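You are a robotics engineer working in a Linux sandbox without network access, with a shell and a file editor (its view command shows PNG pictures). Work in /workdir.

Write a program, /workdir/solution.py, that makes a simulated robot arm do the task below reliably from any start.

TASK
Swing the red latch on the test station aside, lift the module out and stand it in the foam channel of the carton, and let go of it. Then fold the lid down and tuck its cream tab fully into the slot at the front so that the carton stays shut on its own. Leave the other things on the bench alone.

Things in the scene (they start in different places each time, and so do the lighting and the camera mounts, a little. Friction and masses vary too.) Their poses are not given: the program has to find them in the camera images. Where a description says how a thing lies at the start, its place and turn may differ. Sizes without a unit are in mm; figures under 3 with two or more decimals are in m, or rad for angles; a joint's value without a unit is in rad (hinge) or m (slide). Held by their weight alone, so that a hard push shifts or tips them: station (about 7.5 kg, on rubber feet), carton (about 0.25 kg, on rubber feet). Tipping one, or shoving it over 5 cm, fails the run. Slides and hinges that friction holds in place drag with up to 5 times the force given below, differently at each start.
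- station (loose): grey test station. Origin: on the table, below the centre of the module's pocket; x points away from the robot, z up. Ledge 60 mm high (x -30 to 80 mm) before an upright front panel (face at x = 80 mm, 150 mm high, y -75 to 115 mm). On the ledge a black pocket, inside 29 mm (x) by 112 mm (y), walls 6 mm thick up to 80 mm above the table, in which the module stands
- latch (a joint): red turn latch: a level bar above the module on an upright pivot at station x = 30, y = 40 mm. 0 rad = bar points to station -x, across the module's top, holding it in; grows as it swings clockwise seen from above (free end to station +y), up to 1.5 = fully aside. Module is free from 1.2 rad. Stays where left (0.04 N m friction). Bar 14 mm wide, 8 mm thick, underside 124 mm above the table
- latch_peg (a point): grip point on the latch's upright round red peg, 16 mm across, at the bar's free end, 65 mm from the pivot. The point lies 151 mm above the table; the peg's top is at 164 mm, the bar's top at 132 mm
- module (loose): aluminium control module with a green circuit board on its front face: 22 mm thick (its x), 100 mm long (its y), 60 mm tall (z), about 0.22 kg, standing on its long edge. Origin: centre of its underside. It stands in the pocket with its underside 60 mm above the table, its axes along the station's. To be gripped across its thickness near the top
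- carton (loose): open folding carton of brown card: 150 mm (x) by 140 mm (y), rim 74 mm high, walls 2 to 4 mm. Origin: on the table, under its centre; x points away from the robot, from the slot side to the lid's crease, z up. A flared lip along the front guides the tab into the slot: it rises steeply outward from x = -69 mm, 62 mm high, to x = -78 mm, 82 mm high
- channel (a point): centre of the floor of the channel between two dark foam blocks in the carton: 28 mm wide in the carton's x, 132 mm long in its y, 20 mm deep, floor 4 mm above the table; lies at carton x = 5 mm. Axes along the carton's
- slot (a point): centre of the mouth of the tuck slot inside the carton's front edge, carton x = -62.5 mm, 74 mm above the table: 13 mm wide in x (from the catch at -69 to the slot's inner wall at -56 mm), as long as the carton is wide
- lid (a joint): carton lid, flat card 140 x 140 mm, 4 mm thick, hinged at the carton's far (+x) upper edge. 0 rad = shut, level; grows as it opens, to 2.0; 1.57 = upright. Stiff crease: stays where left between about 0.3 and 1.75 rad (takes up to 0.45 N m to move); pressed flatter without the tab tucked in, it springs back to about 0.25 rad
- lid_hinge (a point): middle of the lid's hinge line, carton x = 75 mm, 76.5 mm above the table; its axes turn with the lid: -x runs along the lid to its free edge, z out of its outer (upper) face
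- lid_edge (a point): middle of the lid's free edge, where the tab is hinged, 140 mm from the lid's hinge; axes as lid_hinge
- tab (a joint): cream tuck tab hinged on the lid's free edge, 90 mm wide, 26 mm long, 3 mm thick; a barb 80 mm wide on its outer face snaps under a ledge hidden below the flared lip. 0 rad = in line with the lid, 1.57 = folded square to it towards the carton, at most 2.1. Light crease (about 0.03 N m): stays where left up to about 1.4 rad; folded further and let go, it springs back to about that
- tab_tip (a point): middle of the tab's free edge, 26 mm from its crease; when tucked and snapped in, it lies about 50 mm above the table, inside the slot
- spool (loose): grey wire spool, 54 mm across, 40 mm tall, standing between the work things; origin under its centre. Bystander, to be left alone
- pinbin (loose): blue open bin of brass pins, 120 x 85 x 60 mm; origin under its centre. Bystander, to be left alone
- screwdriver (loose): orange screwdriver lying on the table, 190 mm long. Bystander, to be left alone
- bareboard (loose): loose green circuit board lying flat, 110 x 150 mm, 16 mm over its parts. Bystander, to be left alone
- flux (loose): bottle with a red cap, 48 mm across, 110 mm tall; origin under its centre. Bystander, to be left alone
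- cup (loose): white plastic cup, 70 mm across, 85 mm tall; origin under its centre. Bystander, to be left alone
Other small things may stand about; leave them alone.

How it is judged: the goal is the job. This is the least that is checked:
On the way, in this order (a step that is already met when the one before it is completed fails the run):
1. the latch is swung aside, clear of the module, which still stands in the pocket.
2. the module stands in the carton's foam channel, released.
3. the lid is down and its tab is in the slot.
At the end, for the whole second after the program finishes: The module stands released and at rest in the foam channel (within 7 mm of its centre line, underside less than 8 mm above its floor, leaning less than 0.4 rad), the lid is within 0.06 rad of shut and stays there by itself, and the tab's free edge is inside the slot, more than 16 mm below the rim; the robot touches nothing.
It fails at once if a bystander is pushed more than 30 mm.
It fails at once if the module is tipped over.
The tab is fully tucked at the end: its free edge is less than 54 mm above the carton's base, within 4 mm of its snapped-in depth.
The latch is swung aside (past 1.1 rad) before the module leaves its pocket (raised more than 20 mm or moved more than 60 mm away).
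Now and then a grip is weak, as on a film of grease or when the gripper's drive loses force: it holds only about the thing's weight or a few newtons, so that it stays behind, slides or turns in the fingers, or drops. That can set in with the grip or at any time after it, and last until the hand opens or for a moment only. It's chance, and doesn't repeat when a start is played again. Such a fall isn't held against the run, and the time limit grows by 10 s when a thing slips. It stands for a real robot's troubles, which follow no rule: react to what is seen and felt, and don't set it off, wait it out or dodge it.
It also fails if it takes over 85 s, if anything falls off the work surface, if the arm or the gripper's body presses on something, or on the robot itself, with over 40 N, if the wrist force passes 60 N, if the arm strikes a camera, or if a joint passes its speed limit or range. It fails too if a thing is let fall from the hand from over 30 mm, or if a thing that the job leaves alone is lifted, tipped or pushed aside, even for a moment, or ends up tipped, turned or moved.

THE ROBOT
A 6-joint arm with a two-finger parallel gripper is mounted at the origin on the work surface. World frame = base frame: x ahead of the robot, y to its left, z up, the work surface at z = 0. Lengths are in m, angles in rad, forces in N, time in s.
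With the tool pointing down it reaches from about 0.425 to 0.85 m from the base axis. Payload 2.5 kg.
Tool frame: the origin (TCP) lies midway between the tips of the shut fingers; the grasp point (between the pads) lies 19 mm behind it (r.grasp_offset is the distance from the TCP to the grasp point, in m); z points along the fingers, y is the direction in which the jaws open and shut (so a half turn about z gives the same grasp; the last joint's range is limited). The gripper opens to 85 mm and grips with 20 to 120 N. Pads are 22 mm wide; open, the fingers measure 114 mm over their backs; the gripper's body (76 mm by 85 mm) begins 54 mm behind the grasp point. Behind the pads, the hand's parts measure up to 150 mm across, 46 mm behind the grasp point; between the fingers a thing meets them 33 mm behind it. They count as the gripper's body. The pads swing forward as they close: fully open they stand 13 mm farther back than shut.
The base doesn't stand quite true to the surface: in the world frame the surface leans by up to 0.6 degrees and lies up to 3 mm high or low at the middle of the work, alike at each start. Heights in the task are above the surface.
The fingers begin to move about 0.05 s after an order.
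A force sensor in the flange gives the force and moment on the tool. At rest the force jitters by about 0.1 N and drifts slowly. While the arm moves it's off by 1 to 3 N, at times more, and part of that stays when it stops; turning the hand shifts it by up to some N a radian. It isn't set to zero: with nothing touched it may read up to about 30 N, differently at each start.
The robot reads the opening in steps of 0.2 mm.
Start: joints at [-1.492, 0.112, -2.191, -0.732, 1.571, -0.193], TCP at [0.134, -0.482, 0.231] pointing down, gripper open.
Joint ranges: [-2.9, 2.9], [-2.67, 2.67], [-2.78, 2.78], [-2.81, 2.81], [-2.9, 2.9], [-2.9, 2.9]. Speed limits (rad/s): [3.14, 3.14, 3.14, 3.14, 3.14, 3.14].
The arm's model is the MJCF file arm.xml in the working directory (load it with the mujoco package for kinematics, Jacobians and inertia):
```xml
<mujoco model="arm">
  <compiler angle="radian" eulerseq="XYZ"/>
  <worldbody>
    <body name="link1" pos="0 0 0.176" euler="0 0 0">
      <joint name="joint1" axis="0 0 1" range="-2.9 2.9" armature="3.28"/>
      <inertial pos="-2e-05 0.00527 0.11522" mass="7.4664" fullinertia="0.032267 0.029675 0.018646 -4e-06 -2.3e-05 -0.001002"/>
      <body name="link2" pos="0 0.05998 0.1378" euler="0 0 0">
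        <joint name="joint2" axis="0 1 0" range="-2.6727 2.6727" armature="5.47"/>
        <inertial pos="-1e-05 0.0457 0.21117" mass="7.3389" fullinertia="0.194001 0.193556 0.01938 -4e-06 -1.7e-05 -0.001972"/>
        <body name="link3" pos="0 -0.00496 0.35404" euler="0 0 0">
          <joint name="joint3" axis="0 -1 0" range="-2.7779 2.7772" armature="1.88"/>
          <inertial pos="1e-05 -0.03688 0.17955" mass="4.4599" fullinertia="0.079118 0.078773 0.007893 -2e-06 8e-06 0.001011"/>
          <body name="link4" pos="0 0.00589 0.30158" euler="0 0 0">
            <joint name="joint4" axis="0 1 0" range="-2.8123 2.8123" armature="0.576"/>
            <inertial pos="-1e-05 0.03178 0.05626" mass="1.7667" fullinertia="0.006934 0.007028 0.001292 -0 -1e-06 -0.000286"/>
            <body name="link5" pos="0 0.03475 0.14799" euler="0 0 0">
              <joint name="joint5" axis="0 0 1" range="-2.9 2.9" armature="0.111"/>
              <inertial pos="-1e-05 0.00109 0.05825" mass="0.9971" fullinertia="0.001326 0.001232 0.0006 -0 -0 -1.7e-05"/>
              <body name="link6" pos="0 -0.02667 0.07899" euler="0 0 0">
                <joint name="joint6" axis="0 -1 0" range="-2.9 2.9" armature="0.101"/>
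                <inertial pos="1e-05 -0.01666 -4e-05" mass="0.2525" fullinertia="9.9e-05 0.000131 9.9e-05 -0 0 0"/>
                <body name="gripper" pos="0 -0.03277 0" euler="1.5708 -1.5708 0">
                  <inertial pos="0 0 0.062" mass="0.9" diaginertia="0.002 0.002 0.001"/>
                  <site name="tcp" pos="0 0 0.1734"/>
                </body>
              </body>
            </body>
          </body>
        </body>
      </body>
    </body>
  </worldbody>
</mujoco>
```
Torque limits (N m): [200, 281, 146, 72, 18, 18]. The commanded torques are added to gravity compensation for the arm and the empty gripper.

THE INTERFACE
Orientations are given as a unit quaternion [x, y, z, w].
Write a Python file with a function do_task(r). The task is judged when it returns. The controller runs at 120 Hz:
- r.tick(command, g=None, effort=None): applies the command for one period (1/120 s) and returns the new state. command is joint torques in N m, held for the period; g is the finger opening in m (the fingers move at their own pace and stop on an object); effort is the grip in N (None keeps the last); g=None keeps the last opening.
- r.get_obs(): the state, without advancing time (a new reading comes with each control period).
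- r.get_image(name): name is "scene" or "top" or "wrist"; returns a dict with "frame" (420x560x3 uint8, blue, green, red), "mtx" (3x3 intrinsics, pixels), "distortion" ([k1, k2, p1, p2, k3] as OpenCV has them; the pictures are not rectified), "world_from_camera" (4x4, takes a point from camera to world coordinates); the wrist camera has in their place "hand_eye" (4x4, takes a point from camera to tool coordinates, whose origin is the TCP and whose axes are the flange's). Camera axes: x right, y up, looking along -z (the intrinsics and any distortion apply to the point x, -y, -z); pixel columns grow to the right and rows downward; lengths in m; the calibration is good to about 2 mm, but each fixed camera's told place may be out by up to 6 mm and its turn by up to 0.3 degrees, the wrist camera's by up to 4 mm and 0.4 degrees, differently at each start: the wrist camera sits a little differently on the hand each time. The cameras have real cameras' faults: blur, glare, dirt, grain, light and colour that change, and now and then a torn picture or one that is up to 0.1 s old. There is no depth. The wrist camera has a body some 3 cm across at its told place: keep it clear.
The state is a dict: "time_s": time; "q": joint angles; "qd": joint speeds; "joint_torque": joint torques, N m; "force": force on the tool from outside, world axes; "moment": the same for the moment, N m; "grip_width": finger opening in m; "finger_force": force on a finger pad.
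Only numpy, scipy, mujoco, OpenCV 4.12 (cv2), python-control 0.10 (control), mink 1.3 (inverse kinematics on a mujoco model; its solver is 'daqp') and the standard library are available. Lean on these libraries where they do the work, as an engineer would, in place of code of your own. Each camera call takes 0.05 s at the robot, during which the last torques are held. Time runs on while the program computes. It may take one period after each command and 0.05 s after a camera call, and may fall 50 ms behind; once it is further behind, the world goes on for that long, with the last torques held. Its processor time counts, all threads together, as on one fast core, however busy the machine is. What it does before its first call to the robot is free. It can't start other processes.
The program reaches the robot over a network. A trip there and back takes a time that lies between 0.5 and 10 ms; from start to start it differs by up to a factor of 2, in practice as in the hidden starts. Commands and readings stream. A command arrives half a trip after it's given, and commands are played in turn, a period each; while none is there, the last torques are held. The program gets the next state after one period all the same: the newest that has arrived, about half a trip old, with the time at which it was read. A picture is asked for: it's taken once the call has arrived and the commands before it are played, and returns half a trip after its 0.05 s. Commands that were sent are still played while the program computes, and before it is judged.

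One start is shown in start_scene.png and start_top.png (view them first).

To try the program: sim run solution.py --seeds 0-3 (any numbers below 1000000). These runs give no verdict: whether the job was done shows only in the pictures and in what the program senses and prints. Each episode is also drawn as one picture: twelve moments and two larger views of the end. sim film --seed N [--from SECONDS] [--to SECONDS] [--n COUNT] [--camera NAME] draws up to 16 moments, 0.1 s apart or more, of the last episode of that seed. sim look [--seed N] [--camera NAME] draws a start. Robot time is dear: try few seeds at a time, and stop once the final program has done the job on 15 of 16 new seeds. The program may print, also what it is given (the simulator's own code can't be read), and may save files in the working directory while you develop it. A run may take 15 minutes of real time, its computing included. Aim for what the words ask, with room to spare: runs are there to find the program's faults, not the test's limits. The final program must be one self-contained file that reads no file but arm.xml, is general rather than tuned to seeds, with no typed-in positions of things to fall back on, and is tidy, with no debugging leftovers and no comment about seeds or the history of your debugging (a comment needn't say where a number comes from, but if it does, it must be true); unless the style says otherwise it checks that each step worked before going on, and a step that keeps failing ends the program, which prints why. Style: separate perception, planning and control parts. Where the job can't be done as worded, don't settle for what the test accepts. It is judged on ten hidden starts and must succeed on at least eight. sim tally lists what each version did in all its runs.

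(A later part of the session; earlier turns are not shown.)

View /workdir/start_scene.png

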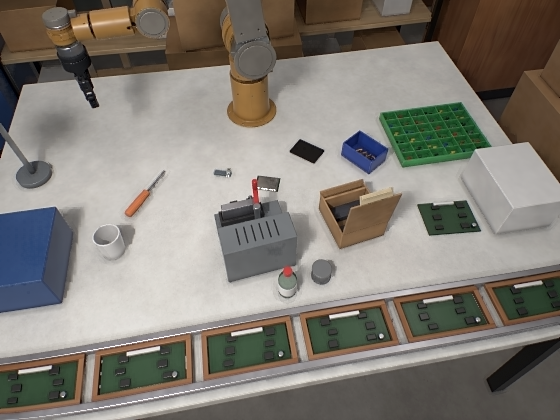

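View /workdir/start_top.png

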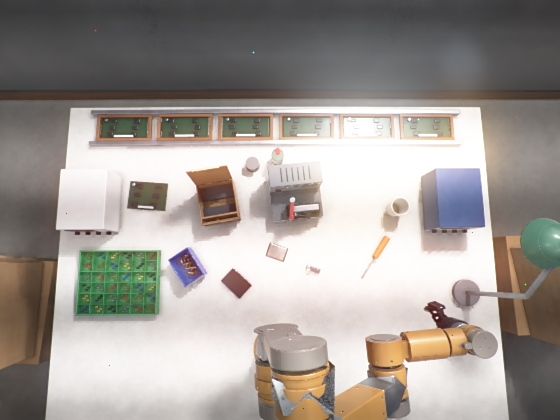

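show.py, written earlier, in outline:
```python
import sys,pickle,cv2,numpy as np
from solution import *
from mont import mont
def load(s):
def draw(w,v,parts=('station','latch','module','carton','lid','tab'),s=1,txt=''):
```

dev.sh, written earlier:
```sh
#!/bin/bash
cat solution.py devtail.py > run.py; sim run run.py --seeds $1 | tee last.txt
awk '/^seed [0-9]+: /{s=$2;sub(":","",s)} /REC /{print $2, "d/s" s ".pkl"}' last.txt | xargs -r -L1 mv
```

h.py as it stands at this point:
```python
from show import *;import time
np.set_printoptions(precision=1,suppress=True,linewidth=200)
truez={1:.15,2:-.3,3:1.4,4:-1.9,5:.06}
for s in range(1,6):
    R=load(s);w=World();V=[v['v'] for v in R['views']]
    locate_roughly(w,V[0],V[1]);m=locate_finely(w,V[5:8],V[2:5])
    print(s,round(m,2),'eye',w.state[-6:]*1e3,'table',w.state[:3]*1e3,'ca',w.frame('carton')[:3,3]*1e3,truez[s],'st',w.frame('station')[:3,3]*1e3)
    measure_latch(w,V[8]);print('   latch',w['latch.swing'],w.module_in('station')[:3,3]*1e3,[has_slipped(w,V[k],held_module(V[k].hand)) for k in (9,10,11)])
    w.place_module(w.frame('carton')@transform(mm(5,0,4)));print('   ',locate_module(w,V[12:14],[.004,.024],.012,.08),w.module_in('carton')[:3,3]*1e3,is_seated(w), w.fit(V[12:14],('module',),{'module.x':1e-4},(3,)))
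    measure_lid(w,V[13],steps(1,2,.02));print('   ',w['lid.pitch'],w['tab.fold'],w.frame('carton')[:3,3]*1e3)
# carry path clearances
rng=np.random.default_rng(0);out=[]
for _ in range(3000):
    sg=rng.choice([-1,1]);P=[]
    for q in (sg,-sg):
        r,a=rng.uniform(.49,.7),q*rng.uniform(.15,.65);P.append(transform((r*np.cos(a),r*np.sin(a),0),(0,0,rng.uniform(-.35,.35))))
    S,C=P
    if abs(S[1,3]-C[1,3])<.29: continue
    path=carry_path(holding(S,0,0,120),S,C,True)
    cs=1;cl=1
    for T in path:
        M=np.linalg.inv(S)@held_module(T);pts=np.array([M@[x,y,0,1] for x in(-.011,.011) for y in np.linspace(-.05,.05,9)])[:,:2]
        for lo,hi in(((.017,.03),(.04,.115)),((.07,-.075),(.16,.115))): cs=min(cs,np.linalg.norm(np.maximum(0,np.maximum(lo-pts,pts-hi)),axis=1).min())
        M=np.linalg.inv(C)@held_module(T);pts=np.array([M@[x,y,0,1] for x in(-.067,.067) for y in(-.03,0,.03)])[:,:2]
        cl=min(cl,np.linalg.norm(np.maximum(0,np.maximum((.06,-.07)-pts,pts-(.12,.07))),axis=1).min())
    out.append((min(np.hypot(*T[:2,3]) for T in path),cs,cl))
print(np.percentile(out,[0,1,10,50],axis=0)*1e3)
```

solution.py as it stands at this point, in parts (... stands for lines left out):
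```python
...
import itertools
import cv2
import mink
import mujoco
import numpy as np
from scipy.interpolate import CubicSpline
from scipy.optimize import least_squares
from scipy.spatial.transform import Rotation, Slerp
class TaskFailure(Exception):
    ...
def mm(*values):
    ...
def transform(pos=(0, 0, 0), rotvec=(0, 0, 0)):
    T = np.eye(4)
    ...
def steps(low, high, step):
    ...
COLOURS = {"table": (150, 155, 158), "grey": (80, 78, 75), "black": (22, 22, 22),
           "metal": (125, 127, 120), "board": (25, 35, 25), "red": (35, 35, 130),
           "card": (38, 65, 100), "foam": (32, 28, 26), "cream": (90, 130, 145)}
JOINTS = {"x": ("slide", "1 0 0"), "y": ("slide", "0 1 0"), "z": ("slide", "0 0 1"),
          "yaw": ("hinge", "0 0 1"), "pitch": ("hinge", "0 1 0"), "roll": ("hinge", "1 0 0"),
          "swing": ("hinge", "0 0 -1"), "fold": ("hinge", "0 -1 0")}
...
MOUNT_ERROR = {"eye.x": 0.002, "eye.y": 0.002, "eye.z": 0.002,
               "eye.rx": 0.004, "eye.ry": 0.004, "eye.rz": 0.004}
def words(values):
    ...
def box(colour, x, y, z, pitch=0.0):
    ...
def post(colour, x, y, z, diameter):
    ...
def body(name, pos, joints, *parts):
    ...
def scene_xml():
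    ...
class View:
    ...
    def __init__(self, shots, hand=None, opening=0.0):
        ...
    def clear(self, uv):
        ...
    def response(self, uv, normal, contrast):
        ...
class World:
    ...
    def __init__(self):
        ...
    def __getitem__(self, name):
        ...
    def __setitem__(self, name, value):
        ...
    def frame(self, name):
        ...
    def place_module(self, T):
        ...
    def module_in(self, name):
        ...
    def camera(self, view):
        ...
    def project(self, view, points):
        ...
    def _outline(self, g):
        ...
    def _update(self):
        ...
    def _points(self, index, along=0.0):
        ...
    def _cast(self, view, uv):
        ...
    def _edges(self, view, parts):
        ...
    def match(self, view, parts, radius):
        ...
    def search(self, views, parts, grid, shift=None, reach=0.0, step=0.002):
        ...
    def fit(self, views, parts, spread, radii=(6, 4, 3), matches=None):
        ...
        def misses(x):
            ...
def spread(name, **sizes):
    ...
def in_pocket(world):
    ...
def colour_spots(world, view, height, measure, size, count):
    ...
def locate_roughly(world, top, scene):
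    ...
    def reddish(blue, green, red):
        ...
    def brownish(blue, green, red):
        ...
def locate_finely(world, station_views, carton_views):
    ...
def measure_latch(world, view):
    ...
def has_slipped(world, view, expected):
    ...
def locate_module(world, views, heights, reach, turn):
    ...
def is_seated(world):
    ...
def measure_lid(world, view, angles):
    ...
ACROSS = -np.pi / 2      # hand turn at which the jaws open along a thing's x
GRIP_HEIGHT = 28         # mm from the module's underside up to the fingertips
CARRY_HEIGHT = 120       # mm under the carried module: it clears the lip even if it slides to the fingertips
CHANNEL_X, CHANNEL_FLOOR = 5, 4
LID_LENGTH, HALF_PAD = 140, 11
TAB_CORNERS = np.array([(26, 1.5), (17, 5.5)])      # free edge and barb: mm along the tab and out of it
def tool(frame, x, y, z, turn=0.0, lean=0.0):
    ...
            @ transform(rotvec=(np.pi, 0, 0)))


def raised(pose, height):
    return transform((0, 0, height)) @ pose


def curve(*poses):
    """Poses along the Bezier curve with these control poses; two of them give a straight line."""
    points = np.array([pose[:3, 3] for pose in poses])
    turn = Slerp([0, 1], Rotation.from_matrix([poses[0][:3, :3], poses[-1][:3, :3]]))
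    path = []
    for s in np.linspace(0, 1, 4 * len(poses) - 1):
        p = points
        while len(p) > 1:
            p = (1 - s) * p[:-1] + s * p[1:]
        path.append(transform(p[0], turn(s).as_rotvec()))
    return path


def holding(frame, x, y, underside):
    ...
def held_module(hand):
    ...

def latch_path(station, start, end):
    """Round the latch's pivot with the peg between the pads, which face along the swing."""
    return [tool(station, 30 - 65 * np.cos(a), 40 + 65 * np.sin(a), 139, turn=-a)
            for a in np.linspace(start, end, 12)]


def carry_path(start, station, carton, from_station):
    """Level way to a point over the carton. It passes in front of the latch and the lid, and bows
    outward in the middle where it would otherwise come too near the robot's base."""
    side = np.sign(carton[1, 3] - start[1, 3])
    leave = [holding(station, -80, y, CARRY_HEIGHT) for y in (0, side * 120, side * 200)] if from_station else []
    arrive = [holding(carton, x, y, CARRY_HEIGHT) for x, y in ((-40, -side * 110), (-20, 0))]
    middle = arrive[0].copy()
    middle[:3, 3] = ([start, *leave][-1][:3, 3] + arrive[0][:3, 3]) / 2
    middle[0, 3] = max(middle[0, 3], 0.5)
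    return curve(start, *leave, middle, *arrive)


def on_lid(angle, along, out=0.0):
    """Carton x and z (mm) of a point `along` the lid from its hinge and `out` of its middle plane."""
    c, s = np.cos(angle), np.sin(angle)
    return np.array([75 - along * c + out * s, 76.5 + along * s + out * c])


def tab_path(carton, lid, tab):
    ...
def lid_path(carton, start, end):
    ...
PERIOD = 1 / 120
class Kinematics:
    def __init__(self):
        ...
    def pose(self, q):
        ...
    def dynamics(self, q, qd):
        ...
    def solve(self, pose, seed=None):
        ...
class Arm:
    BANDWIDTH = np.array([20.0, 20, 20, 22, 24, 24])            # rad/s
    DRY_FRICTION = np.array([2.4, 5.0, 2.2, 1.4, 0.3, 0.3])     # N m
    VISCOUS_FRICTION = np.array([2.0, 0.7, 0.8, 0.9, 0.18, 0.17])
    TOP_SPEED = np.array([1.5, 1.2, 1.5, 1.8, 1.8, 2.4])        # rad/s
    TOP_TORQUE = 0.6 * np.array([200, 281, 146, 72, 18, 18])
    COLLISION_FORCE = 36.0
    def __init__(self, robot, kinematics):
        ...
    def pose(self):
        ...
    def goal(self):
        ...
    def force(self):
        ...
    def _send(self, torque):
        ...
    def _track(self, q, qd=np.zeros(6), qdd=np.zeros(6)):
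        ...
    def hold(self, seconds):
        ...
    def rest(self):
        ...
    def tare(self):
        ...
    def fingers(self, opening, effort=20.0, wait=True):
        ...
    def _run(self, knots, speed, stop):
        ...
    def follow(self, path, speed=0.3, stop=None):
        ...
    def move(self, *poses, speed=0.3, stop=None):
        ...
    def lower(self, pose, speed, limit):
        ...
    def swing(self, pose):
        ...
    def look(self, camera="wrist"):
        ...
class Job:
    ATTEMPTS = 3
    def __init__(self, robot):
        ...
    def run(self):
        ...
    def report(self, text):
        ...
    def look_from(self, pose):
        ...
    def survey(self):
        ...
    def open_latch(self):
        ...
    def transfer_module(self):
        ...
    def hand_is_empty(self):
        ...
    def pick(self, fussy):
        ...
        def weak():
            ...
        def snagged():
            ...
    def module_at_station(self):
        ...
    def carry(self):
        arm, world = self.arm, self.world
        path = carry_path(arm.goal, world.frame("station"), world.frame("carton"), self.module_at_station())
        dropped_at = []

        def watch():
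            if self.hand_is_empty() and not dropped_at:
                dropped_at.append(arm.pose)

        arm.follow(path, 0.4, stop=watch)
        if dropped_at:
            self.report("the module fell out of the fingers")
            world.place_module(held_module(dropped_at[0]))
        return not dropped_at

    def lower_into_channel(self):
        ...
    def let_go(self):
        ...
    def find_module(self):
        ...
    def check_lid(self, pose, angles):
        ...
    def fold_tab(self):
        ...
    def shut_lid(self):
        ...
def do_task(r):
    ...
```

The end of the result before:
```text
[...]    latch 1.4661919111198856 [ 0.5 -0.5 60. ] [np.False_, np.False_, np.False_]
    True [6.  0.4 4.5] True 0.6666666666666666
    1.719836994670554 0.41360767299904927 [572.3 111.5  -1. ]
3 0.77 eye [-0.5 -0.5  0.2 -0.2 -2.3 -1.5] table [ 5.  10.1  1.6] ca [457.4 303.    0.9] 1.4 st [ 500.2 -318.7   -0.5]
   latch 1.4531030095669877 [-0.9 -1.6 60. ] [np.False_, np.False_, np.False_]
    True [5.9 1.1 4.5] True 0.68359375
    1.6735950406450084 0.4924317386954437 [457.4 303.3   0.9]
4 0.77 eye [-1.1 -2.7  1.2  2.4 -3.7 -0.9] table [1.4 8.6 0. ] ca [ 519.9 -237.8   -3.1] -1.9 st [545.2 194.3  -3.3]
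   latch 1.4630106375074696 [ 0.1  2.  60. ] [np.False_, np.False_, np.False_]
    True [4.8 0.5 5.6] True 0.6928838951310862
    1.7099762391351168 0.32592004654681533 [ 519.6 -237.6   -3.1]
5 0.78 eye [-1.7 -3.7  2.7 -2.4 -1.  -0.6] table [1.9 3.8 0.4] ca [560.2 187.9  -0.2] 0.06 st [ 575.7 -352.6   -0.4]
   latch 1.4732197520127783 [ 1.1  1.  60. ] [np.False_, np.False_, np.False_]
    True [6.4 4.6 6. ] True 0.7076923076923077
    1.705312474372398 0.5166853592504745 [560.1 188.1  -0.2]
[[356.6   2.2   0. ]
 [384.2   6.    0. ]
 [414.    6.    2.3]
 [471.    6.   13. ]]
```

```bash
cd /workdir; python - <<'E'
s=open('solution.py').read()
i=s.index('def carry_path');j=s.index('def on_lid')
s=s[:i]+'''def carry_path(start, station, carton):
    """The smoothest level way to a point over the carton that keeps in front of the latch and the lid,
    and far enough from the robot's base."""
    path = curve(start, holding(carton, -20, 0, CARRY_HEIGHT), count=17)
    line = np.array([pose[:2, 3] for pose in path])

    def bent(offsets):
        return line + np.pad(offsets.reshape(-1, 2), ((1, 1), (0, 0)))

    def costs(offsets):
        points = bent(offsets)
        sx, sy = ((points - station[:2, 3]) @ station[:2, :2]).T
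        cx, cy = ((points - carton[:2, 3]) @ carton[:2, :2]).T
        trespass = (sx + np.minimum(0.015, 0.3 * np.abs(sy)) - 1.5 * np.maximum(np.abs(sy - 0.02) - 0.16, 0),
                    cx + 0.02 - 1.5 * np.maximum(np.abs(cy) - 0.11, 0),
                    0.405 - np.linalg.norm(points, axis=1))
        return np.r_[np.diff(points, 2, axis=0).ravel(), 2 * np.maximum(trespass, 0).ravel()]

    best = least_squares(costs, np.zeros(line[1:-1].size), max_nfev=30).x
    for pose, point in zip(path, bent(best)):
        pose[:2, 3] = point
    return path


'''+s[j:]
s=s.replace('def curve(*poses):','def curve(*poses, count=None):').replace('np.linspace(0, 1, 4 * len(poses) - 1)','np.linspace(0, 1, count or 4 * len(poses) - 1)')
s=s.replace('world.frame("carton"), self.module_at_station())','world.frame("carton"))')
open('solution.py','w').write(s)
h=open('h.py').read()
h=h[:h.index('truez')]+h[h.index('# carry'):].replace(',True)',')').replace('3000','500').replace("out.append((","out.append((np.abs(np.diff([T[:2,3] for T in path],2,axis=0)).max(),")
open('h2.py','w').write(h)
E
time OMP_NUM_THREADS=1 python h2.py; sed -i 's/percentile(out,\[0,1,10,50\]/percentile(out,[0,1,50,100]/' h2.py; ./dev.sh 6-9
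```

```text
[[  0.  390.7   6.    9.2]
 [  0.  402.    6.   10.5]
 [  0.7 419.    6.   12.3]
 [  2.  476.6   6.   13. ]]
seed 6: ran (51.29 s, 1.38 s of it while the program computed)
  peaks (forces smoothed over 0.04 s; joint_speed as a share of its limit): {'wrist_N': 21.22, 'joint_speed': 0.76}
  printed:
     13.7 s  station and carton located, 83% of their edges confirmed
     19.9 s  latch at 1.47 rad
     28.8 s  module set down -0.1 mm from the expected height
     33.5 s  module stands in the channel
     34.4 s  lid at 1.70 rad, tab at 0.44 rad
     39.7 s  lid at 1.72 rad, tab at 1.72 rad
     49.8 s  lid at 0.028 rad when let go
     49.8 s  done
    REC d/r_221378909.pkl
seed 7: ran (66.71 s, 1.38 s of it while the program computed)
  peaks (forces smoothed over 0.04 s; joint_speed as a share of its limit): {'wrist_N': 31.43, 'joint_speed': 0.76}
  printed:
     14.3 s  station and carton located, 78% of their edges confirmed
     20.6 s  latch at 1.46 rad
     29.6 s  module set down +0.5 mm from the expected height
     34.3 s  module stands in the channel
     35.2 s  lid at 1.64 rad, tab at 0.39 rad
     40.4 s  lid at 1.64 rad, tab at 1.62 rad
     50.4 s  lid at 0.216 rad when let go
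     57.8 s  lid at 0.058 rad when let go
     65.2 s  lid at 0.191 rad when let go
     65.2 s  stopped: the tab does not snap into the slot
    REC d/r_221390680.pkl
seed 8: ran (50.94 s, 1.36 s of it while the program computed)
  peaks (forces smoothed over 0.04 s; joint_speed as a share of its limit): {'wrist_N': 20.67, 'joint_speed': 0.76}
  printed:
     13.7 s  station and carton located, 84% of their edges confirmed
     19.9 s  latch at 1.47 rad
     28.3 s  module set down +0.3 mm from the expected height
     33.0 s  module stands in the channel
     33.9 s  lid at 1.69 rad, tab at 0.34 rad
     39.3 s  lid at 1.71 rad, tab at 1.71 rad
     49.4 s  lid at -0.022 rad when let go
     49.4 s  done
    REC d/r_221379627.pkl
seed 9: ran (51.11 s, 1.38 s of it while the program computed)
  peaks (forces smoothed over 0.04 s; joint_speed as a share of its limit): {'wrist_N': 20.46, 'joint_speed': 0.76}
  printed:
     13.9 s  station and carton located, 82% of their edges confirmed
     20.2 s  latch at 1.47 rad
     28.6 s  module set down +1.3 mm from the expected height
     33.4 s  module stands in the channel
     34.2 s  lid at 1.72 rad, tab at 0.48 rad
     39.5 s  lid at 1.70 rad, tab at 1.79 rad
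     49.6 s  lid at -0.007 rad when let go
     49.6 s  done
    REC d/r_221377232.pkl
seed 6 drawn, picture: /workdir/pics/film_12_6.png
seed 7 drawn, picture: /workdir/pics/film_12_7.png
seed 8 drawn, picture: /workdir/pics/film_12_8.png
seed 9 drawn, picture: /workdir/pics/film_12_9.png
4 run

real	0m6.797s
user	0m6.735s
sys	0m0.052s
```

```bash
cd /workdir; cat > h.py <<'E'
from show import *
w=World();I=[]
for s,ks in ((7,(-3,-2,-1)),(6,(-1,)),(8,(-1,)),(9,(-1,))):
  R=load(s)
  for k in ks:
    v=R['views'][k];w.state=v['after'].copy()
    I.append(draw(w,v['v'],('carton','lid'),2)[150:650,200:850])
mont(I,3,'m.png');plotlog(load(7),44,66)
E
python h.py
```

View /workdir/m.png

View /workdir/m2.png

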